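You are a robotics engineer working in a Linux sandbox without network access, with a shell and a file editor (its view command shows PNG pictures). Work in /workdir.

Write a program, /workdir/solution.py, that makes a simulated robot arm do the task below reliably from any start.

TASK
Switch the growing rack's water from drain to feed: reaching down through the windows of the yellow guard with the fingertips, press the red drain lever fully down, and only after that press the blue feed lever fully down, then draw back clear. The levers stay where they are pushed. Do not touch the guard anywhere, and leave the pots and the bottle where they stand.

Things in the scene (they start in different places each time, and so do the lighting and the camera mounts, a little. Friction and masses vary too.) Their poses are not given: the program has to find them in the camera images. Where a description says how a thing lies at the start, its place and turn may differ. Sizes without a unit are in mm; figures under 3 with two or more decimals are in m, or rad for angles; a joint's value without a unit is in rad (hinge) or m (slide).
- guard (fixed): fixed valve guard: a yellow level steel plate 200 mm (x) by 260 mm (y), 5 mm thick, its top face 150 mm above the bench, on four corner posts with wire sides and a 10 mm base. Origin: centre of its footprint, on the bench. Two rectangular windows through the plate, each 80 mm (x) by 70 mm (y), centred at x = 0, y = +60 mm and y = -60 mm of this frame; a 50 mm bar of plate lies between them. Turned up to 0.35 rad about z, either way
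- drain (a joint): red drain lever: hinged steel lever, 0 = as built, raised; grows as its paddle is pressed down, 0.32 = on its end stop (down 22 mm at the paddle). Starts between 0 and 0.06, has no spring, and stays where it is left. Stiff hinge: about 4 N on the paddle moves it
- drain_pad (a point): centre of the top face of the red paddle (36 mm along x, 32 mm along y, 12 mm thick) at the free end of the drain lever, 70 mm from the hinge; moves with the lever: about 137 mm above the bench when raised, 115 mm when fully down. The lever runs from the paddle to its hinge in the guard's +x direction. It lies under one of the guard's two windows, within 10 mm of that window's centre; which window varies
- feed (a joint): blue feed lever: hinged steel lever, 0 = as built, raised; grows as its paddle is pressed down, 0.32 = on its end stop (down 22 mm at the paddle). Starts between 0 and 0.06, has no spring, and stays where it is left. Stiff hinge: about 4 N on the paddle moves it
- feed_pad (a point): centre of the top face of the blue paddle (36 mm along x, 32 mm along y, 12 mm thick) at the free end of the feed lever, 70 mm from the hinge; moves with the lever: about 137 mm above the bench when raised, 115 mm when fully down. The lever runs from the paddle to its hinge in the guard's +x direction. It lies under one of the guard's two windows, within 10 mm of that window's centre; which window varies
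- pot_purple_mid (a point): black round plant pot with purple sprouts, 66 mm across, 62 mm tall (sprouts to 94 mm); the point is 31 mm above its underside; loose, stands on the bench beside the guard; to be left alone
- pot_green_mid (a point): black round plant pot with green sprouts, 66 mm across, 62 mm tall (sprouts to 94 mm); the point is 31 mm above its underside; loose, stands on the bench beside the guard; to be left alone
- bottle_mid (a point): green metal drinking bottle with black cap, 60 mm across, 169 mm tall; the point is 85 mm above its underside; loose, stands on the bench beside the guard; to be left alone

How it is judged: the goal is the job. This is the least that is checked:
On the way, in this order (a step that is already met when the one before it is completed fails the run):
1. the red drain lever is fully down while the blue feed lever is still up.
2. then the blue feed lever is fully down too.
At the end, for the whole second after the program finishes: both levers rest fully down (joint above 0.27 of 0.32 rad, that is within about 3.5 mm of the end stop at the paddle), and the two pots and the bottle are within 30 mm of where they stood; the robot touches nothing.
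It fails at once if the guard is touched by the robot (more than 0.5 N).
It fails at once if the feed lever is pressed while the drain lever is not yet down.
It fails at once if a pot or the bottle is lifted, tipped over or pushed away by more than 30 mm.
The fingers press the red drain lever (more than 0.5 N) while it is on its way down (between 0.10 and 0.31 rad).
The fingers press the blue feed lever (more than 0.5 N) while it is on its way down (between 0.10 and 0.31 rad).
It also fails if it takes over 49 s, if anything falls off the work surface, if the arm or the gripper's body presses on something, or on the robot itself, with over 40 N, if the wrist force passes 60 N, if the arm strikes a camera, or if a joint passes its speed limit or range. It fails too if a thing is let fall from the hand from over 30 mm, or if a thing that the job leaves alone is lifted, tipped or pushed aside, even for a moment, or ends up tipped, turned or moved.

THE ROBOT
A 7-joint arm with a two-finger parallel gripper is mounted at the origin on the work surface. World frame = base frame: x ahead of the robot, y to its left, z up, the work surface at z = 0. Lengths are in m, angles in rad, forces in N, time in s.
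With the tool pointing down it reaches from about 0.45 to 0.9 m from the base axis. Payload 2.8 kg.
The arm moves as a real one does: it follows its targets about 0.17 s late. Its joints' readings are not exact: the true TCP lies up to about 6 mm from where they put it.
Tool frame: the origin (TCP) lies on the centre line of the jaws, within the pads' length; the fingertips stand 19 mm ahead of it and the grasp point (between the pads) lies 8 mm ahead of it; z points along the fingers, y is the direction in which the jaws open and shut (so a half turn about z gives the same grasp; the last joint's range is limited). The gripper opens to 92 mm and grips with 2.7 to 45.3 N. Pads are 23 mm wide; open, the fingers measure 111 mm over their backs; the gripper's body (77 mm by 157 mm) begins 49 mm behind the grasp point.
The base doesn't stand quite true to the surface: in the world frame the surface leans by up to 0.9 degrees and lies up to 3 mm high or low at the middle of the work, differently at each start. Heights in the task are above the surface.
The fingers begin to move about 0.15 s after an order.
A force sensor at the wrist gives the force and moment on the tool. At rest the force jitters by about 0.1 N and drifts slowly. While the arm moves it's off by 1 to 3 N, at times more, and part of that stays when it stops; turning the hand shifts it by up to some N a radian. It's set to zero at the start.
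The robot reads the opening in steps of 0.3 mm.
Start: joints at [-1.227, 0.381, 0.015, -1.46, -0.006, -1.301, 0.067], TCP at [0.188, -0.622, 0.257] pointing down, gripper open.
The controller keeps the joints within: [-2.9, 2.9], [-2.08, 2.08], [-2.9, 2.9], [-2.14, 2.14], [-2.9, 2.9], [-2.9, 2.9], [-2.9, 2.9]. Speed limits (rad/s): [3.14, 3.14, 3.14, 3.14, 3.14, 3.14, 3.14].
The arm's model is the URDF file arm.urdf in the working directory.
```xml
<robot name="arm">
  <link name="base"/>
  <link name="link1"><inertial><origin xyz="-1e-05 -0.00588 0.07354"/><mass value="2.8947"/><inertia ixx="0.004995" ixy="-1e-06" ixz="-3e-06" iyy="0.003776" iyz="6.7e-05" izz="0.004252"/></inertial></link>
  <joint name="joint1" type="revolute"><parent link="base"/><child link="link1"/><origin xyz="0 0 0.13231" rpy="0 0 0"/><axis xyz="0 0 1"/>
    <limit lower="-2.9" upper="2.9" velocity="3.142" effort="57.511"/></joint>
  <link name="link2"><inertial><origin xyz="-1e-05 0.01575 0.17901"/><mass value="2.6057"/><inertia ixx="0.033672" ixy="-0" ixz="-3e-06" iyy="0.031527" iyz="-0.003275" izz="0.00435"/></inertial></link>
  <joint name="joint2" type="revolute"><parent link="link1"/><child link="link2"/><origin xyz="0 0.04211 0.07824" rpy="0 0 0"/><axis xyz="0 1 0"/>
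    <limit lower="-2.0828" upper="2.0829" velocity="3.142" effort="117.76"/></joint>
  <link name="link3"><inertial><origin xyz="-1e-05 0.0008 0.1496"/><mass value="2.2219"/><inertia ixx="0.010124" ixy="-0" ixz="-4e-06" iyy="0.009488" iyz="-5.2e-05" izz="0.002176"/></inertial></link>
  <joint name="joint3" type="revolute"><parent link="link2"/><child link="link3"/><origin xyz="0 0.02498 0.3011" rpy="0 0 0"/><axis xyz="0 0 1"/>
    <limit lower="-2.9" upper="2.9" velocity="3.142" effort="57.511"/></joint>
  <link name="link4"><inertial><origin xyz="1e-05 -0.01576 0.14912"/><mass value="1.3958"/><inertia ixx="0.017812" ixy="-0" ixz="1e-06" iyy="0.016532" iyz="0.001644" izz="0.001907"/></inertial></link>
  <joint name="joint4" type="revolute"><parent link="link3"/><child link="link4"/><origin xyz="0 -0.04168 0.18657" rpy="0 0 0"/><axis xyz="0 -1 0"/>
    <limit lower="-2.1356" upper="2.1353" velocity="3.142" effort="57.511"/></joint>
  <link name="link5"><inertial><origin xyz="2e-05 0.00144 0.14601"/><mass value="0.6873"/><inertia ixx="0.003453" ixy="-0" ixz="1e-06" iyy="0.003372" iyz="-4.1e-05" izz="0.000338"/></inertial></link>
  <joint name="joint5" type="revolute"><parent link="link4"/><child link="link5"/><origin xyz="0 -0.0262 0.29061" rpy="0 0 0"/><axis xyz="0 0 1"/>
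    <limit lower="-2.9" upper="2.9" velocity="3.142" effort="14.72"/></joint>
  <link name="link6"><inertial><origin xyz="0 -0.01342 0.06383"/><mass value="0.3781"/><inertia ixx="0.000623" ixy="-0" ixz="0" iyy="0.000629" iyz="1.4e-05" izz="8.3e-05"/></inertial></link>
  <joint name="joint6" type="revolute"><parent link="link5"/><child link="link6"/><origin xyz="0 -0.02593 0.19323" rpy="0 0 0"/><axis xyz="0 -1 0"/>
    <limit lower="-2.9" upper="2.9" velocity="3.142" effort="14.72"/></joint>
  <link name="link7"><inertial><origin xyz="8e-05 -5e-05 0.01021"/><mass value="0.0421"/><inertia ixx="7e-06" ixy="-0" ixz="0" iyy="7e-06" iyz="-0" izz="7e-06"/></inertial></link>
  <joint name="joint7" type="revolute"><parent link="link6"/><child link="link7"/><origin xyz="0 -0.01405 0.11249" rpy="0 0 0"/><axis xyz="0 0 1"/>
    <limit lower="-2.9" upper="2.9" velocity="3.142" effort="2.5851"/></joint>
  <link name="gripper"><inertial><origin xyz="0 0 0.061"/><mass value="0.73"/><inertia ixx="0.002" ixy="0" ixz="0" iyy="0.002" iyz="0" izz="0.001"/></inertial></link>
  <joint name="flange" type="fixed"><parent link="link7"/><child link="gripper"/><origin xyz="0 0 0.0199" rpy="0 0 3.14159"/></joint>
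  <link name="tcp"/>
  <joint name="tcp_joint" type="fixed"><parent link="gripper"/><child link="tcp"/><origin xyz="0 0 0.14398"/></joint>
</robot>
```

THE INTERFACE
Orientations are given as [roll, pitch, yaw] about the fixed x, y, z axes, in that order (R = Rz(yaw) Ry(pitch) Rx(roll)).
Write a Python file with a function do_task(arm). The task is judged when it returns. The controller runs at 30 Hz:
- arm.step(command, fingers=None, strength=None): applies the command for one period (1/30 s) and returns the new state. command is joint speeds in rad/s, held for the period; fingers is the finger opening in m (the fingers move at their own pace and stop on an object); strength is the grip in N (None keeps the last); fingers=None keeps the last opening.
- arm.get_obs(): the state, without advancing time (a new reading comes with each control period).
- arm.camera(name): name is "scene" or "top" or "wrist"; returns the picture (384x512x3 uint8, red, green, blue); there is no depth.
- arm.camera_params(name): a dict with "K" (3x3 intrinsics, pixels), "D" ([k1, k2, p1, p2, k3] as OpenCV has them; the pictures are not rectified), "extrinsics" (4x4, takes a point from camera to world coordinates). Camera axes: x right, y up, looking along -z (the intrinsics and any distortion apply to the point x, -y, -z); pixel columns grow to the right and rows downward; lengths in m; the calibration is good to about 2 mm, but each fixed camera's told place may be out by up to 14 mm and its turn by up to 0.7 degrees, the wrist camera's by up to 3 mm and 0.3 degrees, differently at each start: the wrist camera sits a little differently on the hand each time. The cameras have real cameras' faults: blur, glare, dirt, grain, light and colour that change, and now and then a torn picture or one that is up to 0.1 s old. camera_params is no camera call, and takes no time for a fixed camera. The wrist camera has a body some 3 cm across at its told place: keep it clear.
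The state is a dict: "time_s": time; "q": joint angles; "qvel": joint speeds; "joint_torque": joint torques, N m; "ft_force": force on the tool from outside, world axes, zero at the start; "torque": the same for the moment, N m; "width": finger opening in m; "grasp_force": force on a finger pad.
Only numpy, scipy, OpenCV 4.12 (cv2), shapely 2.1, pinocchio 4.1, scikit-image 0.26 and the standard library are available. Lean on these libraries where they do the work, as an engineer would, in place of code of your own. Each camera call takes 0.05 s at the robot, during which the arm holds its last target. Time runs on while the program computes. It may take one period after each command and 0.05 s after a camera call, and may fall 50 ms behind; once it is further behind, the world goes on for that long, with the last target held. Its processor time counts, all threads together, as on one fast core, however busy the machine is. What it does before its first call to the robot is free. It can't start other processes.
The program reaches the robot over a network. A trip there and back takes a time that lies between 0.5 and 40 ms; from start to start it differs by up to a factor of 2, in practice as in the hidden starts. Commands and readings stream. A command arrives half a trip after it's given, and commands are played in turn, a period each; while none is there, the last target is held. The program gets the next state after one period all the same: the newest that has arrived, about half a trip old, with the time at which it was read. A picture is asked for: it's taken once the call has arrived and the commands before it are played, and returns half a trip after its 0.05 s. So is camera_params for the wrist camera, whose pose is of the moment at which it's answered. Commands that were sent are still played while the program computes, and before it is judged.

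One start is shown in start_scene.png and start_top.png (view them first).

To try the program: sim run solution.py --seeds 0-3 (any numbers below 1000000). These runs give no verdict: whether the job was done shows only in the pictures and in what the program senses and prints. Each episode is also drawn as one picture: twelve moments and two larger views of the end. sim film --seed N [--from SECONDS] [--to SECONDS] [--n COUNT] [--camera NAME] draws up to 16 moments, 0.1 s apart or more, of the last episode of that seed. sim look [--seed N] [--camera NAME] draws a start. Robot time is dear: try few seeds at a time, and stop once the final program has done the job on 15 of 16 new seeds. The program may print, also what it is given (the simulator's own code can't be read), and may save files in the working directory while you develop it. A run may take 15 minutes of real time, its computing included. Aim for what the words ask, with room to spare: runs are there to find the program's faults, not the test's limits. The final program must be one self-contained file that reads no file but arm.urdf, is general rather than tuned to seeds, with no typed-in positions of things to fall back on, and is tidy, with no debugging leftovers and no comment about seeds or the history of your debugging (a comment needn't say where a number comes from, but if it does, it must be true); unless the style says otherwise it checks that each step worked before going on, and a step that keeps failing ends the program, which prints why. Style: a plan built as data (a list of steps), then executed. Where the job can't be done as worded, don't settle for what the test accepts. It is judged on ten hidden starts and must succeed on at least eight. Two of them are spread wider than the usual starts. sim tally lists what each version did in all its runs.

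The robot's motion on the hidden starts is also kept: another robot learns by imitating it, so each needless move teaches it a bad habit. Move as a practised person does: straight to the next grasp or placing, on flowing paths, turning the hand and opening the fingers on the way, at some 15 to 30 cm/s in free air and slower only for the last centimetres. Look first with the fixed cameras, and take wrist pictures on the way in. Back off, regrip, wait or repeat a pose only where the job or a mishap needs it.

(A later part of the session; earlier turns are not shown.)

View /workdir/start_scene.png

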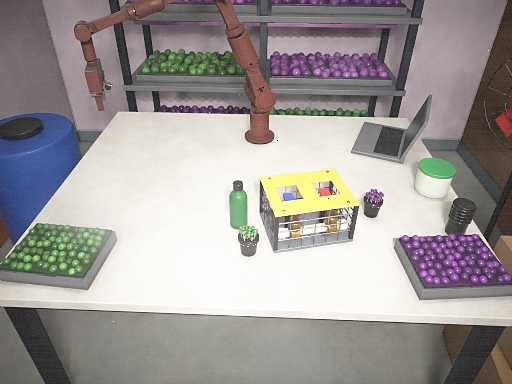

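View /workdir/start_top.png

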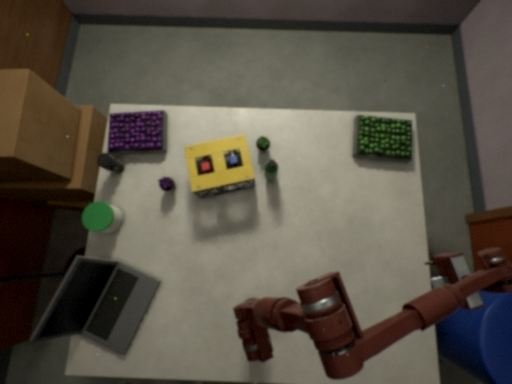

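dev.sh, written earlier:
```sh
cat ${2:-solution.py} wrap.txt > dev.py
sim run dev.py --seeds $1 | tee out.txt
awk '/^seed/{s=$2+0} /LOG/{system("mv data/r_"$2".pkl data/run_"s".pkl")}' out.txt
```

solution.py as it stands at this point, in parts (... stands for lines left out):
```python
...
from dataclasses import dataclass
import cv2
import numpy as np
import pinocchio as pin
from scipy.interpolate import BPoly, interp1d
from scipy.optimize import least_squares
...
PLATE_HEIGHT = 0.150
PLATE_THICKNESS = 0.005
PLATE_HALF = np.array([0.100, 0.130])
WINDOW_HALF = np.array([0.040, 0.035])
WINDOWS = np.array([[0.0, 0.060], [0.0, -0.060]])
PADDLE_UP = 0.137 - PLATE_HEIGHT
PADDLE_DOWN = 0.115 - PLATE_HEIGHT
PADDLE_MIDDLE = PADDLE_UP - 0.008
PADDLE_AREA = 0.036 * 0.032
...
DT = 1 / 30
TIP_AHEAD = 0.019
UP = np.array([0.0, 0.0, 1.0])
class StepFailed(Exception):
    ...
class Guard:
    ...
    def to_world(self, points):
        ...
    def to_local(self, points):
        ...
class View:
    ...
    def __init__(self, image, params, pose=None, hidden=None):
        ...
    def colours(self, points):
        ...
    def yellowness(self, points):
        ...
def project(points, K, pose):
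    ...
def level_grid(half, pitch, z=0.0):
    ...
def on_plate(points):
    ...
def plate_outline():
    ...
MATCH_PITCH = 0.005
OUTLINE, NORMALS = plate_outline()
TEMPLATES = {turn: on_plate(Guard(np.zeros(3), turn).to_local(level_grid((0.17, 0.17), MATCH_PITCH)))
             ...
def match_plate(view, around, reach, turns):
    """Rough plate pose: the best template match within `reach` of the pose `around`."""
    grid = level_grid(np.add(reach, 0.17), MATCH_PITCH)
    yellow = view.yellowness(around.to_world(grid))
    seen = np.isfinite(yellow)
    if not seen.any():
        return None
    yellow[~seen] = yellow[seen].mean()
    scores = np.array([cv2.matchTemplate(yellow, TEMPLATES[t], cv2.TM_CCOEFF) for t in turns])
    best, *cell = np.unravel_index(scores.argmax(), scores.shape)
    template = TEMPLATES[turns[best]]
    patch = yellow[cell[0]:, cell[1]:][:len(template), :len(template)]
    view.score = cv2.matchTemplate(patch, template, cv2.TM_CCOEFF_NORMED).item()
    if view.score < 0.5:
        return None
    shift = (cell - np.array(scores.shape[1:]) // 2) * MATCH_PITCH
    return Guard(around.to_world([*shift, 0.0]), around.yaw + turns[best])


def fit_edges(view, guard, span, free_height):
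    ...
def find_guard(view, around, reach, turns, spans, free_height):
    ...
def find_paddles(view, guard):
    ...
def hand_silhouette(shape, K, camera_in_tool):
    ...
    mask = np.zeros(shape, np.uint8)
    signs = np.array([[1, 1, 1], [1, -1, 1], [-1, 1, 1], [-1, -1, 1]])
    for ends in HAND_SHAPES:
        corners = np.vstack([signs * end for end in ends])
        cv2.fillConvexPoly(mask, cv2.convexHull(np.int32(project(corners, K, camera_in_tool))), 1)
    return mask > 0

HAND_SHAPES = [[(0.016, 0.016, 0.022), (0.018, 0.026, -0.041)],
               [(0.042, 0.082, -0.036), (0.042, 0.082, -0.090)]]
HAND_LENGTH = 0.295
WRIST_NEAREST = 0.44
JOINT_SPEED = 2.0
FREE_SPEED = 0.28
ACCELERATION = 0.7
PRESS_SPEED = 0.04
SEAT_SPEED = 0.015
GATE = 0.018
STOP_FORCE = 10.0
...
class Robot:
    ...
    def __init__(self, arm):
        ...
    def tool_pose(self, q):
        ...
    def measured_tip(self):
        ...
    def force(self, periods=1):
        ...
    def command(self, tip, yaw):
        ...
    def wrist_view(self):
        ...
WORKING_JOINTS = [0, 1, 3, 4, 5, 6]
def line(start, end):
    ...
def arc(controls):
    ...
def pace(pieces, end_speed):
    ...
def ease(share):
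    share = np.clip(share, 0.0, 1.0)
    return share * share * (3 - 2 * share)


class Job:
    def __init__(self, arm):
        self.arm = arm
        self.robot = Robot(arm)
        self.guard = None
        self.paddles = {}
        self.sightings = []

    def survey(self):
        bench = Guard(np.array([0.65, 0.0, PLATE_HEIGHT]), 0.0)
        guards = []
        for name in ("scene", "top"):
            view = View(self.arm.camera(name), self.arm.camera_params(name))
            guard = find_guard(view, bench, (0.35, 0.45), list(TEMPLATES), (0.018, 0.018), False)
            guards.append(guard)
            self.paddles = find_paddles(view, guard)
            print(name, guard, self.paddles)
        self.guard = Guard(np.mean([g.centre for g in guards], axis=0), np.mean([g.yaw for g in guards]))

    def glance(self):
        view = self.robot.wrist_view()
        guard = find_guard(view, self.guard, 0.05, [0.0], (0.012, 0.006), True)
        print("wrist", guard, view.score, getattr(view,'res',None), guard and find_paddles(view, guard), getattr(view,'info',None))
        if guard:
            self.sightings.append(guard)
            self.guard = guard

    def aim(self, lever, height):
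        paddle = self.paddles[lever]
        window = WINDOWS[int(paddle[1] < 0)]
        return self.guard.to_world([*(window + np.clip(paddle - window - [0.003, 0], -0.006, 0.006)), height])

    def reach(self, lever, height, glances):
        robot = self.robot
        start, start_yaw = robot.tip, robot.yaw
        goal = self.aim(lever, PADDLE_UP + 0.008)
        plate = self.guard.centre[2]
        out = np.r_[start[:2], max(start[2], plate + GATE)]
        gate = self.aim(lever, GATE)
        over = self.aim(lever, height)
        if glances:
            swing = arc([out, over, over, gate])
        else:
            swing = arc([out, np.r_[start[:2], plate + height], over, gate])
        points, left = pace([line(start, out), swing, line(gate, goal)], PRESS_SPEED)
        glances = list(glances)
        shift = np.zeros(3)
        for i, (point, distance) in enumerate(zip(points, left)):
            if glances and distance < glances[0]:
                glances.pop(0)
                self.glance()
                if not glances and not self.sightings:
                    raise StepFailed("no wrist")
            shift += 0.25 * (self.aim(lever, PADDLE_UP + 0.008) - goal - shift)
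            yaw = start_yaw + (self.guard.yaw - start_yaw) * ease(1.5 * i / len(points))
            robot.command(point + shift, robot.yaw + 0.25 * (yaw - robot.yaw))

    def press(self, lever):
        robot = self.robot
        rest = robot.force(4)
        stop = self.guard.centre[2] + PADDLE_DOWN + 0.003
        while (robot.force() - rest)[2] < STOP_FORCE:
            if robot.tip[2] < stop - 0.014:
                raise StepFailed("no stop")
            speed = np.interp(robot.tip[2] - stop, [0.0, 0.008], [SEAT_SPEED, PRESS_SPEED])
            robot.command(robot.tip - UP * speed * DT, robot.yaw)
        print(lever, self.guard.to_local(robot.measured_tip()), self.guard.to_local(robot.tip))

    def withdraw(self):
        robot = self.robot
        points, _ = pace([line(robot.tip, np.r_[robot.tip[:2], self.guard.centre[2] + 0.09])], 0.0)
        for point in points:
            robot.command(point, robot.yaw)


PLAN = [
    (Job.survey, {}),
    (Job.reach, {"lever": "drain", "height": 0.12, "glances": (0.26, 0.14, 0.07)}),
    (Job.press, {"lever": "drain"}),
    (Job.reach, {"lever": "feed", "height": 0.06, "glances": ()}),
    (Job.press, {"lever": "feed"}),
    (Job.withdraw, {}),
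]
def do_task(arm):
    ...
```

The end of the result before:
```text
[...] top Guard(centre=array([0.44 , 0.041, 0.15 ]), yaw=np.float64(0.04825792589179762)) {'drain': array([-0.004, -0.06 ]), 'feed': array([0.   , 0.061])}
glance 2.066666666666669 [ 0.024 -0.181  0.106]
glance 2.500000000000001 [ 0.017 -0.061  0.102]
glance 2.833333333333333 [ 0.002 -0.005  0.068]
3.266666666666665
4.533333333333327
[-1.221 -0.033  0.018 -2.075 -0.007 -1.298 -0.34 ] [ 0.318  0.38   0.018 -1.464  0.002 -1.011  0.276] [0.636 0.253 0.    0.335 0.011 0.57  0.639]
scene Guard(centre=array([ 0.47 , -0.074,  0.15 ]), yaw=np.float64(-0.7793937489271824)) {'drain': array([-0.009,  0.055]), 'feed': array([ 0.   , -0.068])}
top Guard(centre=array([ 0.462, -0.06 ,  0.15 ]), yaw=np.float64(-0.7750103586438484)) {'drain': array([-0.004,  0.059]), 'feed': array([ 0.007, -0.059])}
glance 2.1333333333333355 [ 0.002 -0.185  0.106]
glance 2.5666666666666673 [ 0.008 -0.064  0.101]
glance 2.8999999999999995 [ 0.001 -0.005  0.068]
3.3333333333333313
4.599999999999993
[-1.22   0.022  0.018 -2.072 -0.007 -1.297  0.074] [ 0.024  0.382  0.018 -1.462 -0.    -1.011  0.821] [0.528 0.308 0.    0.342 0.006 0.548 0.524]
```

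```bash
cd /workdir; sh dev.sh 0-1
```

```text
seed 0: stopped at 1.96 s: the program stopped with an error, or used up its computing time (1.96 s)
  peaks (forces smoothed over 0.04 s; joint_speed as a share of its limit): {'wrist_N': 0.73, 'joint_speed': 0.15}
  printed:
    Traceback (most recent call last):
      File "/workdir/dev.py", line 421, in do_task
        _do(L)
        ~~~^^^
      File "/workdir/dev.py", line 399, in do_task
        step(job, **arguments)
        ~~~~^^^^^^^^^^^^^^^^^^
      File "/workdir/dev.py", line 360, in reach
        self.glance()
        ~~~~~~~~~~~^^
      File "/workdir/dev.py", line 331, in glance
        guard = find_guard(view, self.guard, 0.05, [0.0], (0.012, 0.006), True)
      File "/workdir/dev.py", line 165, in find_guard
        guard = match_plate(view, around, reach, turns)
      File "/workdir/dev.py", line 116, in match_plate
        grid = level_grid(np.add(reach, 0.17), MATCH_PITCH)
      File "/workdir/dev.py", line 84, in level_grid
        axes = [np.arange(-n, n + 1) * pitch for n in np.rint(np.divide(half, pitch))]
                                                      ~~~~~~~^^^^^^^^^^^^^^^^^^^^^^^^
    TypeError: 'numpy.float64' object is not iterable
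    scene Guard(centre=array([ 0.5579, -0.0877,  0.15  ]), yaw=-0.658368212321192) {'drain': array([-0.0018, -0.0635]), 'feed': array([0.0007, 0.0589])}
    top Guard(centre=array([ 0.5998, -0.0896,  0.15  ]), yaw=-0.6758490907926633) {'drain': array([-0.0016, -0.0609]), 'feed': array([0.0032, 0.0592])}
    LOG 1799188037047350273
seed 1: stopped at 2.36 s: the program stopped with an error, or used up its computing time (2.36 s)
  peaks (forces smoothed over 0.04 s; joint_speed as a share of its limit): {'wrist_N': 0.54, 'joint_speed': 0.18}
  printed:
    Traceback (most recent call last):
      File "/workdir/dev.py", line 421, in do_task
        _do(L)
        ~~~^^^
      File "/workdir/dev.py", line 399, in do_task
        step(job, **arguments)
        ~~~~^^^^^^^^^^^^^^^^^^
      File "/workdir/dev.py", line 360, in reach
        self.glance()
        ~~~~~~~~~~~^^
      File "/workdir/dev.py", line 331, in glance
        guard = find_guard(view, self.guard, 0.05, [0.0], (0.012, 0.006), True)
      File "/workdir/dev.py", line 165, in find_guard
        guard = match_plate(view, around, reach, turns)
      File "/workdir/dev.py", line 116, in match_plate
        grid = level_grid(np.add(reach, 0.17), MATCH_PITCH)
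      File "/workdir/dev.py", line 84, in level_grid
        axes = [np.arange(-n, n + 1) * pitch for n in np.rint(np.divide(half, pitch))]
                                                      ~~~~~~~^^^^^^^^^^^^^^^^^^^^^^^^
    TypeError: 'numpy.float64' object is not iterable
    scene Guard(centre=array([0.551 , 0.0161, 0.15  ]), yaw=0.26075973566093985) {'drain': array([-0.0073, -0.0579]), 'feed': array([-0.0113,  0.0615])}
    top Guard(centre=array([0.5218, 0.0351, 0.15  ]), yaw=0.2503491097693369) {'drain': array([ 0.0007, -0.0577]), 'feed': array([-0.002 ,  0.0613])}
    LOG 1799188037213900193
seed 0 drawn, picture: /workdir/pics/film_14_0.png
seed 1 drawn, picture: /workdir/pics/film_14_1.png
2 run
```

```bash
cd /workdir; sed -i 's/self.guard, 0.05, \[0.0\]/self.guard, (0.06, 0.06), [0.0]/' solution.py
cat > ana.py <<'E'
import pickle,sys,time,numpy as np,cv2
from solution import *
np.set_printoptions(precision=1,suppress=True,legacy='1.25',linewidth=200)
M=pin.buildModelFromUrdf('arm.urdf');DD=M.createData();F=M.getFrameId('tcp')
def fk(q): pin.framesForwardKinematics(M,DD,q);return DD.oMf[F].homogeneous.copy()
def tip(q): return (fk(q)@[0,0,.019,1])[:3]
def load(s):
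    ev=pickle.load(open(f'data/run_{s}.pkl','rb'))
    par={}
    for e in ev:
        if e[0]=='par': par.setdefault(e[1],e[2])
    X=np.linalg.inv(fk(ev[0][2]['q']))@par['wrist']['extrinsics']
    return ev,par,X
def wrists(s,dt=0.05):
    ev,par,X=load(s);out=[]
    obs=[e[2] for e in ev if e[0] in('step','obs')]
    T=np.array([o['time_s'] for o in obs]);Q=np.array([o['q'] for o in obs])
    for i,e in enumerate(ev):
        if e[:2]==('cam','wrist') if e[0]=='cam' else False:
            t=ev[i+1][2]['time_s']
            qf=lambda t:np.array([np.interp(t,T,Q[:,j]) for j in range(7)])
            hid=hand_silhouette(e[2].shape[:2],par['wrist']['K'],X)
            v=View(e[2],par['wrist'],fk(qf(t-dt))@X,hid);v.raw=e[2];v.hid=hid;v.t=t;v.gap=t-ev[i-1][2]['time_s']
            v.vel=(tip(qf(t))-tip(qf(t-.1)))/.1;v.tip=tip(qf(t-dt))
            out.append(v)
    top=View([e[2] for e in ev if e[0]=='cam' and e[1]=='top'][0],par['top'])
    g=find_guard(top,Guard(np.array([.65,0,.15]),0.),(.3,.45),list(TEMPLATES),(.018,.018),False)
    return out,g,top
if __name__=='__main__':
  rows=[]
  for s in sys.argv[1:]:
    vs,g0,top=wrists(s);row=[]
    print(s,'top',g0.centre*1000,{k:x*1000 for k,x in find_paddles(top,g0).items()})
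    for v in vs:
        t=time.process_time()
        g=find_guard(v,g0,(.06,.06),[0.],(.012,.006),True);p=g and find_paddles(v,g)
        t=time.process_time()-t
        print(' ',round(v.t,2),round(v.gap,3),'v',v.vel*1000,g and (g.centre*1000,round(g.yaw,3)),round(getattr(v,'score',0),2),np.array(getattr(v,'res',0)),p and {k:x*1000 for k,x in p.items()},getattr(v,'info',0),round(t,3))
        im=v.raw.copy()
        im[cv2.Canny(v.hid.astype(np.uint8)*255,50,100)>0]=(0,255,0)
        if g:
            for u in project(g.to_world(OUTLINE),v.K,v.pose): cv2.circle(im,tuple(np.rint(u).astype(int)),1,(0,255,255),-1)
            for x in p.values(): cv2.circle(im,tuple(np.rint(project(g.to_world([*x,PADDLE_UP-.002]),v.K,v.pose)).astype(int)),2,(255,255,255),-1)
        row.append(im)
    rows.append(row)
  n=max(map(len,rows))
  cv2.imwrite('pics/w.png',np.vstack([np.hstack(r+[r[0]*0]*(n-len(r))) for r in rows])[...,::-1])
E
python3 ana.py 0 1
```

View /workdir/pics/w.png

```text
0 top [599.8 -89.6 150. ] {'drain': array([ -1.6, -60.9]), 'feed': array([ 3.2, 59.2])}
  1.96 0.05 v [127.4 246.5   7.4] None 0.44 0 None 0 0.001
1 top [521.8  35.1 150. ] {'drain': array([  0.7, -57.7]), 'feed': array([-2. , 61.3])}
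  2.36 0.05 v [ 86.6 264.2   4.7] (array([529.1,  16.8, 151.5]), 0.247) 0.64 [78.   0.5] {'drain': array([  1.2, -57.8])} {'drain': (0.48, 1.19), 'feed': (0.05, 0.21)} 0.005
```

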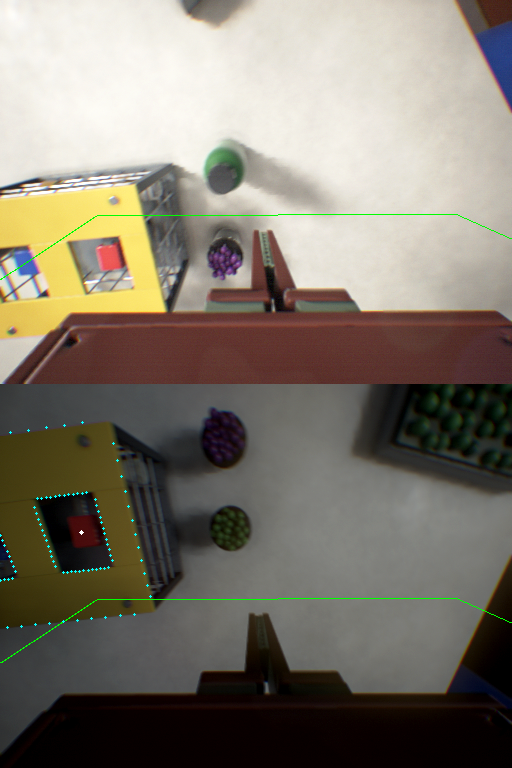

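```bash
cd /workdir; python3 - <<'E'
s=open('solution.py').read()
s=s.replace('''[[(0.016, 0.016, 0.022), (0.018, 0.026, -0.041)],
               [(0.042, 0.082, -0.036), (0.042, 0.082, -0.090)]]''','''[[(0.012, 0.013, 0.019), (0.012, 0.016, -0.041)],
               [(0.012, 0.085, -0.041), (0.012, 0.085, -0.090)]]''')
s=s.replace('''    patch = yellow[cell[0]:, cell[1]:][:len(template), :len(template)]
    view.score = cv2.matchTemplate(patch, template, cv2.TM_CCOEFF_NORMED).item()
''','''    patch = tuple(slice(first, first + len(template)) for first in cell)
    if seen[patch].mean() < 0.25:
        return None
    view.score = cv2.matchTemplate(yellow[patch][seen[patch]], template[seen[patch]], cv2.TM_CCOEFF_NORMED).item()
''')
s=s.replace("(0.26, 0.14, 0.07)","(0.22, 0.13, 0.07)")
open('solution.py','w').write(s)
E
python3 ana.py 0 1 && sh dev.sh 0-1 && python3 ana.py 0 1
cat > tr.py <<'E'
from ana import *
ev,par,X=load(sys.argv[1]);q=ev[0][2]['q'].copy();p0=None
for e in ev:
    if e[0]=='cam':print('cam',e[1])
    if e[0]=='step':
        q+=e[1]/30;o=e[2];p=tip(o['q'])
        if o['time_s']>float(sys.argv[2]):print(round(o['time_s'],3),tip(q)*1000,p*1000,o['ft_force'],round(np.linalg.norm(p-p0)/(o['time_s']-t0)*1000),round(o['width']*1000))
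        p0=p;t0=o['time_s']
E
python3 tr.py 0 1.8
```

View /workdir/pics/w.png

```text
0 top [599.8 -89.6 150. ] {'drain': array([ -1.6, -60.9]), 'feed': array([ 3.2, 59.2])}
  1.96 0.05 v [127.4 246.5   7.4] (array([586.4, -88.8, 153.6]), -0.663) 0.91 [83.   0.6] {'drain': array([  0.7, -60.8]), 'feed': array([ 4.5, 65.7])} {'drain': (0.33, 1.09), 'feed': (0.23, 0.78)} 0.01
1 top [521.8  35.1 150. ] {'drain': array([  0.7, -57.7]), 'feed': array([-2. , 61.3])}
  2.36 0.05 v [ 86.6 264.2   4.7] (array([529.1,  16.9, 151.4]), 0.248) 0.91 [84.   0.4] {'drain': array([  1.1, -57.8])} {'drain': (0.48, 1.2), 'feed': (0.05, 0.21)} 0.012
seed 0: ran (10.07 s)
  peaks (forces smoothed over 0.04 s; joint_speed as a share of its limit): {'wrist_N': 15.09, 'joint_speed': 0.17}
  printed:
    scene Guard(centre=array([ 0.5579, -0.0877,  0.15  ]), yaw=-0.658368212321192) {'drain': array([-0.0018, -0.0635]), 'feed': array([0.0007, 0.0589])}
    top Guard(centre=array([ 0.5998, -0.0896,  0.15  ]), yaw=-0.6758490907926633) {'drain': array([-0.0016, -0.0609]), 'feed': array([0.0032, 0.0592])}
    wrist Guard(centre=array([ 0.5867, -0.089 ,  0.1539]), yaw=-0.6634889498262949) 0.8944822549819946 (101, 0.4475315086155363) {'drain': array([ 0.0011, -0.0608]), 'feed': array([0.0049, 0.0628])} {'drain': (0.33, 1.05), 'feed': (0.23, 0.86)}
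    wrist Guard(centre=array([ 0.5907, -0.0782,  0.1544]), yaw=-0.6609541134714716) 0.9334307312965393 (127, 0.5037692492647129) {'drain': array([ 0.0008, -0.0601]), 'feed': array([0.0053, 0.0594])} {'drain': (0.32, 1.12), 'feed': (0.23, 0.98)}
    wrist Guard(centre=array([ 0.5876, -0.089 ,  0.1537]), yaw=-0.6659002924346751) 0.9436640739440918 (122, 0.4827921553209471) {'drain': array([ 0.0013, -0.0597]), 'feed': array([0.0058, 0.0589])} {'drain': (0.35, 1.07), 'feed': (0.21, 1.02)}
    drain [-0.0047 -0.0636 -0.0372] [-0.0047 -0.0606 -0.0404]
    feed [ 0.0009  0.0559 -0.0364] [ 0.0002  0.0592 -0.0404]
    LOG 1799188069402208455
seed 1: ran (10.37 s)
  peaks (forces smoothed over 0.04 s; joint_speed as a share of its limit): {'wrist_N': 15.6, 'joint_speed': 0.18}
  printed:
    scene Guard(centre=array([0.551 , 0.0161, 0.15  ]), yaw=0.26075973566093985) {'drain': array([-0.0073, -0.0579]), 'feed': array([-0.0113,  0.0615])}
    top Guard(centre=array([0.5218, 0.0351, 0.15  ]), yaw=0.2503491097693369) {'drain': array([ 0.0007, -0.0577]), 'feed': array([-0.002 ,  0.0613])}
    wrist Guard(centre=array([0.5279, 0.0282, 0.1512]), yaw=0.26377149087696256) 0.9081308841705322 (101, 0.2886175111829429) {'drain': array([ 0.0015, -0.0593]), 'feed': array([-0.0036,  0.0636])} {'drain': (0.46, 1.14), 'feed': (0.34, 0.9)}
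    wrist Guard(centre=array([0.5289, 0.0168, 0.1511]), yaw=0.24848036735260692) 0.9181504249572754 (141, 0.3669855355896674) {'drain': array([ 0.002 , -0.0599]), 'feed': array([-0.0026,  0.0607])} {'drain': (0.39, 1.1), 'feed': (0.31, 1.1)}
    wrist Guard(centre=array([0.5296, 0.0176, 0.1502]), yaw=0.24979212190142) 0.9397767186164856 (133, 0.2263155928528105) {'drain': array([ 0.0018, -0.0591]), 'feed': array([-0.0035,  0.0618])} {'drain': (0.43, 1.02), 'feed': (0.28, 1.07)}
    drain [-0.0015 -0.0585 -0.0356] [-0.0023 -0.0577 -0.0399]
    feed [-0.0041  0.0607 -0.0352] [-0.005   0.0613 -0.0394]
    LOG 1799188069520245168
seed 0 drawn, picture: /workdir/pics/film_16_0.png
seed 1 drawn, picture: /workdir/pics/film_16_1.png
2 run
0 top [599.8 -89.6 150. ] {'drain': array([ -1.6, -60.9]), 'feed': array([ 3.2, 59.2])}
  2.09 0.05 v [111.4 253.6   4.5] (array([586.7, -89.1, 154.1]), -0.664) 0.91 [99.   0.5] {'drain': array([  1.3, -60.8]), 'feed': array([ 4.7, 62.7])} {'drain': (0.33, 1.04), 'feed': (0.23, 0.86)} 0.01
  2.48 0.05 v [ 92.5 281.3 -13.4] (array([590.7, -78.2, 154.4]), -0.661) 0.92 [127.    0.5] {'drain': array([  0.8, -60.1]), 'feed': array([ 5.3, 59.4])} {'drain': (0.32, 1.12), 'feed': (0.23, 0.98)} 0.012
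  2.83 0.058 v [ 28.4 173.6 -88.4] (array([587.6, -89. , 153.7]), -0.666) 0.92 [122.    0.5] {'drain': array([  1.3, -59.7]), 'feed': array([ 5.8, 58.9])} {'drain': (0.35, 1.07), 'feed': (0.21, 1.02)} 0.012
  8.72 0.05 v [-0.3  0.4  5.2] (array([588. , -90.8, 154. ]), -0.665) 0.89 [130.    0.1] {'drain': array([  6.3, -51.1]), 'feed': array([10.7, 61. ])} {'drain': (0.36, 0.85), 'feed': (0.19, 0.8)} 0.012
1 top [521.8  35.1 150. ] {'drain': array([  0.7, -57.7]), 'feed': array([-2. , 61.3])}
  2.49 0.05 v [ 69.3 268.8   1.1] (array([527.9,  28.2, 151.2]), 0.264) 0.92 [101.    0.3] {'drain': array([  1.5, -59.3]), 'feed': array([-3.6, 63.6])} {'drain': (0.46, 1.14), 'feed': (0.34, 0.9)} 0.01
  2.88 0.05 v [ 11.9 297.6 -21.6] (array([528.9,  16.8, 151.1]), 0.248) 0.92 [141.    0.4] {'drain': array([  2. , -59.9]), 'feed': array([-2.6, 60.7])} {'drain': (0.39, 1.1), 'feed': (0.31, 1.1)} 0.013
  3.23 0.058 v [ -7.4 118.9 -91.4] (array([529.6,  17.6, 150.2]), 0.25) 0.93 [133.    0.2] {'drain': array([  1.8, -59.1]), 'feed': array([-3.5, 61.8])} {'drain': (0.43, 1.02), 'feed': (0.28, 1.07)} 0.012
  9.02 0.05 v [0.1 0.3 4.6] (array([530.7,  16.9, 151.7]), 0.248) 0.92 [130.    0.2] {'drain': array([  6.9, -49.8]), 'feed': array([ 2. , 61.5])} {'drain': (0.41, 0.84), 'feed': (0.26, 0.78)} 0.012
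cam scene
cam top
1.808 [ 483.  -335.6  256.2] [ 462.3 -374.8  256.6] [-0.7  0.7 -1. ] 280 0
1.842 [ 486.9 -327.2  256.4] [ 466.9 -366.8  256.8] [ 0.2 -0.1 -0.3] 277 0
1.875 [ 490.8 -318.8  256.6] [ 471.3 -358.6  257.2] [ 0.1 -0.3  0.2] 279 0
1.908 [ 494.5 -310.2  256.7] [ 475.6 -350.4  257.4] [ 0.3 -0.7  0.3] 278 0
1.942 [ 498.  -301.7  256.8] [ 479.9 -342.1  257.7] [ 1.3 -0.2 -0.4] 280 0
1.975 [ 501.4 -293.   256.9] [ 483.9 -333.8  257.9] [-0.3 -1.1 -0. ] 278 0
2.008 [ 504.7 -284.3  256.9] [ 487.8 -325.4  258. ] [ 0.6 -0.7  0.1] 278 0
2.042 [ 507.8 -275.6  256.9] [ 491.6 -316.9  258.2] [ 0.9  0.2 -0.2] 278 0
cam wrist
2.125 [ 512.8 -266.9  257.8] [ 500.1 -296.8  258.5] [-0.8  1.3  0.3] 262 0
2.158 [ 517.1 -258.2  258.3] [ 502.5 -290.6  258.7] [-1.4 -0.1 -0.5] 202 0
2.192 [ 521.  -249.4  258.6] [ 505.2 -284.2  258.9] [-1.3 -0.  -0.4] 206 0
2.225 [ 524.4 -240.5  258.7] [ 508.  -277.8  259.2] [-1.2 -0.4  0.4] 210 0
2.258 [ 527.4 -231.6  258.5] [ 511.  -271.3  259.4] [0.2 0.4 0.9] 216 0
2.292 [ 530.1 -222.6  258.1] [ 514.3 -264.7  259.7] [0.1 0.  0.5] 221 0
2.325 [ 532.6 -213.6  257.5] [ 517.3 -257.2  259.8] [-0.4  0.7  0.8] 243 0
2.358 [ 534.8 -204.6  256.6] [ 520.6 -249.   259.8] [-0.8 -0.1 -0.3] 265 0
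2.392 [ 536.8 -195.6  255.4] [ 523.8 -240.   259.6] [-0.9 -1.3 -0.6] 284 0
2.425 [ 538.6 -186.7  253.8] [ 527.  -230.8  259.3] [-0.2 -0.5 -0.8] 295 0
cam wrist
2.508 [ 541.2 -175.2  251.9] [ 533.9 -207.9  257.7] [-0.5  1.2 -1. ] 287 0
2.542 [ 543.2 -165.3  249.6] [ 535.3 -201.6  257.1] [-2.  -0.5  0.4] 194 0
2.575 [ 544.8 -156.8  246.8] [ 536.8 -195.3  256.1] [-0.8 -0.2  0.5] 198 0
2.608 [ 546.  -149.6  243.7] [ 538.3 -188.8  254.9] [-0.5 -0.5 -0.2] 205 0
2.642 [ 547.  -143.7  240.2] [ 539.7 -181.8  253.2] [-0.6 -0.5 -0.2] 220 0
2.675 [ 547.7 -138.9  236.5] [ 541.3 -174.1  251.2] [-0.2 -0.2 -0.2] 243 0
2.708 [ 548.2 -134.9  232.3] [ 543.2 -166.   248.8] [-0.7  0.5 -0.7] 258 0
2.742 [ 548.6 -131.6  227.6] [ 544.9 -157.9  246.2] [ 0.3  0.9 -1.7] 262 0
2.775 [ 549.  -129.   222.3] [ 546.2 -150.9  243.5] [ 1.1  1.9 -1.3] 227 0
cam wrist
2.867 [ 548.4 -129.5  215.9] [ 547.7 -138.9  234.7] [-0.2  0.4  0.1] 163 0
2.9 [ 547.9 -130.   208.7] [ 547.9 -136.4  231.5] [ 0.1 -0.1  0.7] 122 0
2.933 [ 547.6 -130.5  200.6] [ 548.1 -134.6  227.8] [-0.1  0.9  0.8] 123 0
2.967 [ 547.3 -131.1  192. ] [ 548.2 -133.6  223.2] [0.3 0.7 1.4] 141 0
3.0 [ 547.1 -131.7  184.1] [ 548.1 -133.1  217.6] [-1.  -1.4  1.1] 168 0
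3.033 [ 546.9 -132.3  177. ] [ 547.9 -132.9  211.4] [ 0.1 -0.7  1.7] 188 0
3.067 [ 546.8 -132.7  170.6] [ 547.6 -132.9  204.7] [-0.5  0.8  0.5] 200 0
3.1 [ 546.7 -133.   165. ] [ 547.3 -133.   197.8] [0.4 1.1 0.5] 207 0
3.133 [ 546.6 -133.3  160.2] [ 547.1 -133.   191. ] [-0.6  0.2 -0.3] 204 0
3.167 [ 546.6 -133.5  156.2] [ 546.9 -133.   184.5] [-1. -0. -1.] 196 0
3.2 [ 546.5 -133.6  152.9] [ 546.7 -133.1  178.4] [-0.7 -0.6 -0.4] 183 0
3.233 [ 546.5 -133.7  150.5] [ 546.5 -133.3  172.8] [ 0.1 -0.6 -0.9] 169 0
3.267 [ 546.5 -133.8  148.7] [ 546.3 -133.5  167.8] [ 0.  -0.   0.2] 149 0
3.3 [ 546.5 -133.8  147.4] [ 546.2 -133.7  163.5] [-0.2 -0.4 -0.6] 131 0
3.333 [ 546.5 -133.8  146.1] [ 546.  -133.9  159.7] [-0.1 -0.4 -0.9] 114 0
3.367 [ 546.5 -133.8  144.7] [ 545.9 -134.2  156.6] [-0.5 -0.7 -0.3] 94 0
3.4 [ 546.5 -133.8  143.4] [ 545.8 -134.6  153.9] [-0.7 -0.4  0.1] 81 0
3.433 [ 546.5 -133.8  142.1] [ 545.7 -134.9  151.6] [-0.5  0.1  0.4] 70 0
3.467 [ 546.5 -133.8  140.7] [ 545.7 -135.2  149.5] [-0.5  0.1 -0.2] 62 0
3.5 [ 546.5 -133.8  139.4] [ 545.6 -135.4  147.7] [-0.   0.3 -0.5] 56 0
3.533 [ 546.5 -133.8  138.1] [ 545.5 -135.7  146. ] [ 0.1  0.2 -0.7] 52 0
3.567 [ 546.5 -133.8  136.7] [ 545.5 -135.9  144.3] [-0.3 -0.6 -0.1] 49 0
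3.6 [ 546.5 -133.8  135.4] [ 545.4 -136.   142.8] [-0.8  0.2 -0.6] 47 0
3.633 [ 546.5 -133.8  134.1] [ 545.4 -136.2  141.3] [-0.9 -0.1 -0.9] 46 0
3.667 [ 546.5 -133.8  132.7] [ 545.3 -136.3  139.8] [-0.5 -0.1 -0.3] 44 0
3.7 [ 546.5 -133.8  131.4] [ 545.3 -136.4  138.4] [-0.4 -0.2  0.2] 43 0
3.733 [ 546.5 -133.8  130.1] [ 545.2 -136.5  136.9] [-0.4 -0.  -0. ] 43 0
3.767 [ 546.5 -133.8  128.7] [ 545.1 -136.5  135.8] [-0.3  0.5  2.7] 34 0
3.8 [ 546.5 -133.8  127.5] [ 545.  -136.4  134.8] [0.  0.8 3.2] 30 0
3.833 [ 546.5 -133.8  126.4] [ 544.8 -136.3  133.6] [0.1 1.2 3.2] 36 0
3.867 [ 546.5 -133.8  125.4] [ 544.7 -136.2  132.3] [0.2 1.9 2.8] 39 0
3.9 [ 546.5 -133.8  124.5] [ 544.6 -136.1  131. ] [-0.4  1.9  2.5] 41 0
3.933 [ 546.5 -133.8  123.7] [ 544.5 -136.   129.6] [-1.1  3.1  2.4] 41 0
3.967 [ 546.5 -133.8  123. ] [ 544.4 -135.9  128.3] [-1.1  3.2  2.7] 39 0
4.0 [ 546.5 -133.8  122.4] [ 544.4 -136.   127.2] [-2.   3.3  3.4] 35 0
4.033 [ 546.5 -133.8  121.8] [ 544.3 -136.   126.2] [-2.   2.9  4. ] 29 0
4.067 [ 546.5 -133.8  121.3] [ 544.3 -136.   125.2] [-1.7  3.   4.4] 29 0
4.1 [ 546.5 -133.8  120.8] [ 544.3 -135.9  124.3] [-1.8  2.9  3.6] 27 0
4.133 [ 546.5 -133.8  120.3] [ 544.3 -135.9  123.5] [-1.9  2.2  3.6] 24 0
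4.167 [ 546.5 -133.8  119.8] [ 544.3 -135.9  122.7] [-2.3  2.8  3.5] 22 0
4.2 [ 546.5 -133.8  119.3] [ 544.3 -135.9  122. ] [-2.   3.1  3.7] 22 0
4.233 [ 546.5 -133.8  118.8] [ 544.3 -135.9  121.4] [-2.2  3.1  3.5] 19 0
4.267 [ 546.5 -133.8  118.3] [ 544.3 -135.9  120.8] [-2.2  3.3  3.5] 18 0
4.3 [ 546.5 -133.8  117.8] [ 544.3 -136.   120.2] [-2.4  3.5  3.5] 17 0
4.333 [ 546.5 -133.8  117.3] [ 544.4 -136.   119.7] [-2.7  3.6  3.2] 16 0
4.367 [ 546.5 -133.8  116.8] [ 544.4 -136.   119.1] [-2.8  3.8  2.9] 16 0
4.4 [ 546.5 -133.8  116.3] [ 544.4 -136.   118.6] [-3.1  3.9  3.3] 16 0
4.433 [ 546.5 -133.8  115.8] [ 544.4 -136.1  118.1] [-3.   3.8  3.1] 16 0
4.467 [ 546.5 -133.8  115.3] [ 544.5 -136.1  117.6] [-2.9  4.   2.6] 15 0
4.5 [ 546.5 -133.8  114.8] [ 544.5 -136.1  117.1] [-2.7  3.8  3. ] 15 0
4.533 [ 546.5 -133.8  114.3] [ 544.5 -136.1  116.7] [-3.7  4.5  6. ] 12 0
4.567 [ 546.5 -133.8  113.8] [ 544.5 -136.1  116.6] [-4.6  4.6  7.4] 1 0
4.6 [ 546.5 -133.8  113.3] [ 544.6 -136.1  116.5] [-5.4  5.   9.6] 3 0
4.633 [ 546.5 -133.8  114.1] [ 544.6 -136.1  116.5] [-6.2  5.4 11.2] 2 0
4.667 [ 546.5 -133.8  114.8] [ 544.6 -136.1  116.5] [-6.7  5.1 11.7] 1 0
4.7 [ 546.5 -133.8  116.7] [ 544.6 -136.1  116.4] [-7.   5.5 12.1] 1 0
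4.733 [ 546.5 -133.8  119.4] [ 544.6 -136.1  116.4] [-6.8  5.3 11.9] 1 0
4.767 [ 546.5 -133.8  122.8] [ 544.6 -136.1  116.4] [-6.8  5.3 11.8] 0 0
4.8 [ 546.5 -133.8  126.9] [ 544.5 -136.1  116.6] [-3.8  4.4  7.5] 5 0
4.833 [ 546.5 -133.8  131.8] [ 544.4 -136.2  116.9] [-0.3  2.9  1.1] 10 0
4.867 [ 546.5 -133.8  137.5] [ 544.2 -137.1  117.8] [-0.2 -0.5 -0.8] 39 0
4.9 [ 546.5 -133.8  143.9] [ 544.1 -137.9  119.9] [ 0.  -0.4 -0.8] 69 0
4.933 [ 546.5 -133.8  151. ] [ 543.8 -138.5  123.5] [ 0.3  0.8 -0.4] 108 0
4.967 [ 546.5 -133.8  157.7] [ 543.6 -139.1  128. ] [-0.  -0.  -0.2] 138 0
5.0 [ 546.5 -133.8  163.6] [ 543.6 -139.6  133.4] [ 0.3 -0.7 -0.2] 163 0
5.033 [ 546.5 -133.8  168.8] [ 543.9 -140.1  139.2] [-0.1 -0.5 -0.8] 174 0
5.067 [ 546.5 -133.7  173.2] [ 544.3 -140.3  145.1] [-0.  -0.9 -1.3] 177 0
5.1 [ 547.  -133.3  177.2] [ 544.6 -140.2  150.8] [-1.4  0.1 -1. ] 173 0
5.133 [ 548.  -132.4  180.9] [ 544.8 -140.   156.3] [-1.8 -0.5 -1.2] 164 0
5.167 [ 549.5 -130.9  184.5] [ 545.1 -139.7  161.4] [-1.1 -1.7 -1.1] 153 0
5.2 [ 551.7 -128.8  187.9] [ 545.4 -139.2  166.2] [-0.4 -1.3 -0.7] 146 0
5.233 [ 554.4 -126.1  191.2] [ 545.8 -138.6  170.8] [-0.1 -1.1  0. ] 139 0
5.267 [ 557.9 -122.7  194.2] [ 546.4 -137.7  175.2] [ 0.2 -1.3  0.1] 135 0
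5.3 [ 562.1 -118.6  196.9] [ 547.  -136.6  179.3] [-0.1 -0.6 -0.3] 130 0
5.333 [ 566.8 -113.6  199.3] [ 548.8 -135.5  183.2] [-0.7 -0.6 -0.4] 132 0
5.367 [ 572.2 -108.   201.1] [ 551.3 -133.9  187. ] [-0.7 -0.6 -0.3] 145 0
5.4 [ 578.  -101.6  202.5] [ 554.5 -131.2  191. ] [-2.2 -0.2 -1. ] 173 0
5.433 [584.1 -94.7 203.1] [ 558.8 -127.1  194.6] [-0.7 -0.2  0.3] 210 0
5.467 [590.1 -87.7 203.1] [ 563.5 -122.3  197.5] [-1.4 -0.7  0.5] 219 0
5.5 [595.9 -80.7 202.5] [ 568.4 -116.9  199.7] [-1.7 -1.3  0.6] 229 0
5.533 [601.5 -73.7 201.2] [ 573.8 -110.9  201.3] [-0.2 -0.8  1.3] 246 0
5.567 [606.5 -67.3 199.3] [ 579.4 -104.3  202.3] [-1.3 -1.4  1.4] 261 0
5.6 [610.8 -61.6 197. ] [585.2 -97.1 202.6] [-0.6  0.7  1. ] 277 0
5.633 [614.4 -56.6 194.3] [591.1 -90.  202.3] [-1.6  0.7  0.4] 278 0
5.667 [617.5 -52.4 191.3] [597.2 -82.8 201.5] [0.6 0.1 1.5] 284 0
5.7 [619.9 -49.1 188.1] [602.1 -76.2 200.3] [1.  0.3 0.9] 249 0
5.733 [621.7 -46.4 184.7] [606.  -70.9 198.5] [ 0.9 -0.6  1.8] 205 0
5.767 [623.  -44.6 181.2] [609.5 -65.8 196.1] [ 0.8 -0.4  0.5] 198 0
5.8 [623.8 -43.3 177.6] [612.6 -61.3 193.4] [0.7 0.2 0.6] 184 0
5.833 [624.3 -42.7 173.8] [615.2 -57.6 190.3] [ 0.4 -0.4 -0.1] 165 0
5.867 [624.3 -42.6 169.6] [617.3 -54.5 187. ] [ 0.2 -0.5  0.3] 150 0
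5.9 [624.3 -42.6 164.7] [619.  -52.  183.5] [-0.  -0.8  0.9] 138 0
5.933 [624.3 -42.6 160. ] [620.5 -50.2 180.1] [0.5 0.8 0.6] 124 0
5.967 [624.3 -42.6 156.1] [622.3 -48.9 176.9] [0.7 0.1 1.6] 116 0
6.0 [624.3 -42.6 152.9] [623.6 -48.  173.3] [1.1 0.7 1.2] 118 0
6.033 [624.3 -42.6 150.4] [624.1 -47.4 169.3] [0.1 0.2 0.4] 122 0
6.067 [624.3 -42.6 148.7] [624.2 -47.1 165.3] [-0.3  0.7  0.4] 123 0
6.1 [624.3 -42.6 147.4] [624.2 -46.8 161.5] [0.1 0.6 0.2] 114 0
6.133 [624.3 -42.6 146.1] [624.1 -46.7 158.2] [-0.9 -0.1 -0.2] 100 0
6.167 [624.3 -42.6 144.7] [624.  -46.6 155.4] [-1.  -0.2  0.3] 84 0
6.2 [624.3 -42.6 143.4] [623.9 -46.6 152.9] [-0.5 -0.   0.2] 74 0
6.233 [624.3 -42.6 142.1] [623.9 -46.6 150.8] [-0.9 -0.3  0.1] 63 0
6.267 [624.3 -42.6 140.7] [623.8 -46.6 148.9] [-1.  -0.5 -0. ] 57 0
6.3 [624.3 -42.6 139.4] [623.8 -46.6 147.2] [-0.9 -0.6  0. ] 51 0
6.333 [624.3 -42.6 138.1] [623.7 -46.6 145.6] [-0.8 -0.3  0.5] 49 0
6.367 [624.3 -42.6 136.7] [623.7 -46.5 144. ] [-0.7 -0.3 -0. ] 46 0
6.4 [624.3 -42.6 135.4] [623.7 -46.5 142.6] [-0.5 -0.  -0.3] 45 0
6.433 [624.3 -42.6 134.1] [623.6 -46.5 141.1] [-0.8 -0.1 -0.1] 43 0
6.467 [624.3 -42.6 132.7] [623.6 -46.5 139.7] [-0.8 -0.2  0.2] 43 0
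6.5 [624.3 -42.6 131.4] [623.5 -46.5 138.3] [-0.9  0.  -0.1] 43 0
6.533 [624.3 -42.6 130.1] [623.5 -46.4 137. ] [-0.8 -0.2  2.5] 40 0
6.567 [624.3 -42.6 128.7] [623.4 -46.3 136.1] [-0.9 -0.3  2.7] 27 0
6.6 [624.3 -42.6 127.5] [623.3 -46.2 135.1] [-0.6  0.   2.9] 31 0
6.633 [624.3 -42.6 126.4] [623.1 -46.1 133.8] [-0.6  0.4  3. ] 38 0
6.667 [624.3 -42.6 125.4] [623.  -46.  132.4] [0.2 0.2 2.8] 41 0
6.7 [624.3 -42.6 124.5] [622.9 -45.9 131.1] [-0.1  0.5  3.4] 41 0
6.733 [624.3 -42.6 123.7] [622.8 -45.8 129.7] [-1.2  0.4  3.2] 41 0
6.767 [624.3 -42.6 123. ] [622.7 -45.7 128.4] [-1.6  0.5  3.1] 40 0
6.8 [624.3 -42.6 122.4] [622.7 -45.7 127.3] [-2.1  0.6  3.7] 32 0
6.833 [624.3 -42.6 121.8] [622.6 -45.6 126.3] [-2.2  0.7  4. ] 31 0
6.867 [624.3 -42.6 121.3] [622.6 -45.6 125.3] [-2.2  0.9  4.1] 29 0
6.9 [624.3 -42.6 120.8] [622.6 -45.6 124.4] [-2.8  0.8  4.3] 27 0
6.933 [624.3 -42.6 120.3] [622.6 -45.6 123.6] [-2.5  1.1  3.9] 24 0
6.967 [624.3 -42.6 119.8] [622.5 -45.6 122.8] [-2.8  0.9  3.6] 24 0
7.0 [624.3 -42.6 119.3] [622.6 -45.6 122.1] [-2.8  1.3  3.6] 20 0
7.033 [624.3 -42.6 118.8] [622.6 -45.6 121.5] [-2.6  0.7  3.5] 19 0
7.067 [624.3 -42.6 118.3] [622.6 -45.6 120.9] [-3.1  1.1  3.6] 18 0
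7.1 [624.3 -42.6 117.8] [622.6 -45.6 120.3] [-2.9  1.5  3.6] 18 0
7.133 [624.3 -42.6 117.3] [622.7 -45.6 119.7] [-3.4  1.4  3.6] 16 0
7.167 [624.3 -42.6 116.8] [622.7 -45.6 119.2] [-3.1  1.7  3.9] 17 0
7.2 [624.3 -42.6 116.3] [622.7 -45.6 118.7] [-3.4  1.4  3.3] 15 0
7.233 [624.3 -42.6 115.8] [622.7 -45.6 118.1] [-3.2  1.7  3.2] 16 0
7.267 [624.3 -42.6 115.3] [622.8 -45.6 117.6] [-3.7  1.6  3.6] 15 0
7.3 [624.3 -42.6 114.8] [622.8 -45.6 117.5] [-4.7  1.7  6.3] 4 0
7.333 [624.3 -42.6 114.3] [622.8 -45.6 117.4] [-5.6  1.9  8.2] 3 0
7.367 [624.3 -42.6 113.8] [622.8 -45.6 117.4] [-6.3  2.1  9.5] 3 0
7.4 [624.3 -42.6 113.3] [622.9 -45.6 117.3] [-7.   2.1 11.3] 1 0
7.433 [624.3 -42.6 114.4] [622.9 -45.6 117.3] [-7.7  2.3 12.4] 2 0
7.467 [624.3 -42.6 115.6] [622.9 -45.6 117.2] [-8.   2.1 12.8] 1 0
7.5 [624.3 -42.6 116.8] [622.9 -45.6 117.2] [-8.   2.1 12.9] 1 0
7.533 [624.3 -42.6 119.6] [622.8 -45.6 117.2] [-8.1  2.3 12.8] 1 0
7.567 [624.3 -42.6 123. ] [622.9 -45.6 117.2] [-7.9  2.3 12.9] 1 0
7.6 [624.3 -42.6 127.3] [622.8 -45.6 117.3] [-5.3  1.9  9.6] 4 0
7.633 [624.3 -42.6 132.4] [622.7 -45.6 117.6] [-1.7  1.2  3.3] 8 0
7.667 [624.3 -42.6 138.2] [622.5 -45.8 118.2] [-0.7  0.1 -1.3] 19 0
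7.7 [624.3 -42.6 144.8] [622.5 -46.  119.8] [-0.5  0.4 -1.6] 49 0
7.733 [624.3 -42.6 152.1] [622.5 -46.1 123. ] [-0.3  0.8 -0.9] 97 0
7.767 [624.3 -42.6 160.3] [622.4 -46.2 127.6] [-1.   0.4 -0.6] 137 0
7.8 [624.3 -42.6 169.2] [622.5 -46.2 133.2] [-0.1  0.8 -0.4] 170 0
7.833 [624.3 -42.6 178.5] [622.9 -46.2 139.6] [-0.1  0.6 -0.3] 193 0
7.867 [624.3 -42.6 187.8] [623.2 -46.  146.7] [-0.   0.1  0.3] 211 0
7.9 [624.3 -42.6 196.8] [623.4 -46.  154.2] [-0.4  1.4  0.5] 227 0
7.933 [624.3 -42.6 204.9] [623.6 -46.2 162.3] [-0.7  1.9  0.8] 242 0
7.967 [624.3 -42.6 212.3] [623.9 -46.3 170.5] [-0.5  0.2  0.2] 247 0
8.0 [624.3 -42.6 218.9] [624.1 -46.2 178.8] [-1.3 -0.4  0. ] 249 0
8.033 [624.3 -42.6 224.7] [624.3 -46.3 187. ] [-0.5 -0.6 -0.4] 246 0
8.067 [624.3 -42.6 229.7] [624.4 -46.4 194.8] [-1.   1.1  0.3] 233 0
8.1 [624.3 -42.6 234. ] [624.5 -46.4 202.1] [-0.2  0.2  1. ] 220 0
8.133 [624.3 -42.6 237.5] [624.5 -46.4 208.8] [-0.8 -0.3  0.2] 202 0
8.167 [624.3 -42.6 240.2] [624.5 -46.5 215. ] [-1.4 -0.2  0.8] 183 0
8.2 [624.3 -42.6 241.4] [624.5 -46.4 220.4] [-1.1  0.5  0.7] 163 0
8.233 [624.3 -42.6 242.6] [624.4 -46.4 225.1] [-0.4  0.2  1.2] 142 0
8.267 [624.3 -42.6 243.7] [624.2 -46.3 229.1] [-0.   0.1  0.3] 120 0
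8.3 [624.3 -42.6 243.7] [624.1 -46.2 232.4] [ 0.2 -0.2  0.4] 101 0
8.333 [624.3 -42.6 243.7] [623.9 -46.1 235.1] [-0.2 -1.2  0.8] 81 0
8.367 [624.3 -42.6 243.7] [623.8 -46.1 237.3] [-0.7 -0.8  0.2] 64 0
8.4 [624.3 -42.6 243.7] [623.7 -46.1 238.9] [-0.4 -0.3  0.7] 48 0
8.433 [624.3 -42.6 243.7] [623.6 -46.  240. ] [-0.8 -0.4  0.2] 35 0
8.467 [624.3 -42.6 243.7] [623.5 -46.  240.9] [-0.8 -0.1  0.2] 25 0
8.5 [624.3 -42.6 243.7] [623.4 -45.9 241.5] [-0.2  0.2  0. ] 19 0
8.533 [624.3 -42.6 243.7] [623.4 -45.9 242. ] [-0.4  0.3 -0.1] 15 0
8.567 [624.3 -42.6 243.7] [623.3 -45.9 242.3] [-0.1  0.1 -0.2] 11 0
8.6 [624.3 -42.6 243.7] [623.3 -45.9 242.6] [-0.3 -0.1 -0.1] 8 0
8.633 [624.3 -42.6 243.7] [623.3 -45.9 242.9] [-0.2 -0.3 -0.4] 8 0
8.667 [624.3 -42.6 243.7] [623.3 -45.8 243. ] [-0.4 -0.3 -0.2] 5 0
cam wrist
cam scene
```

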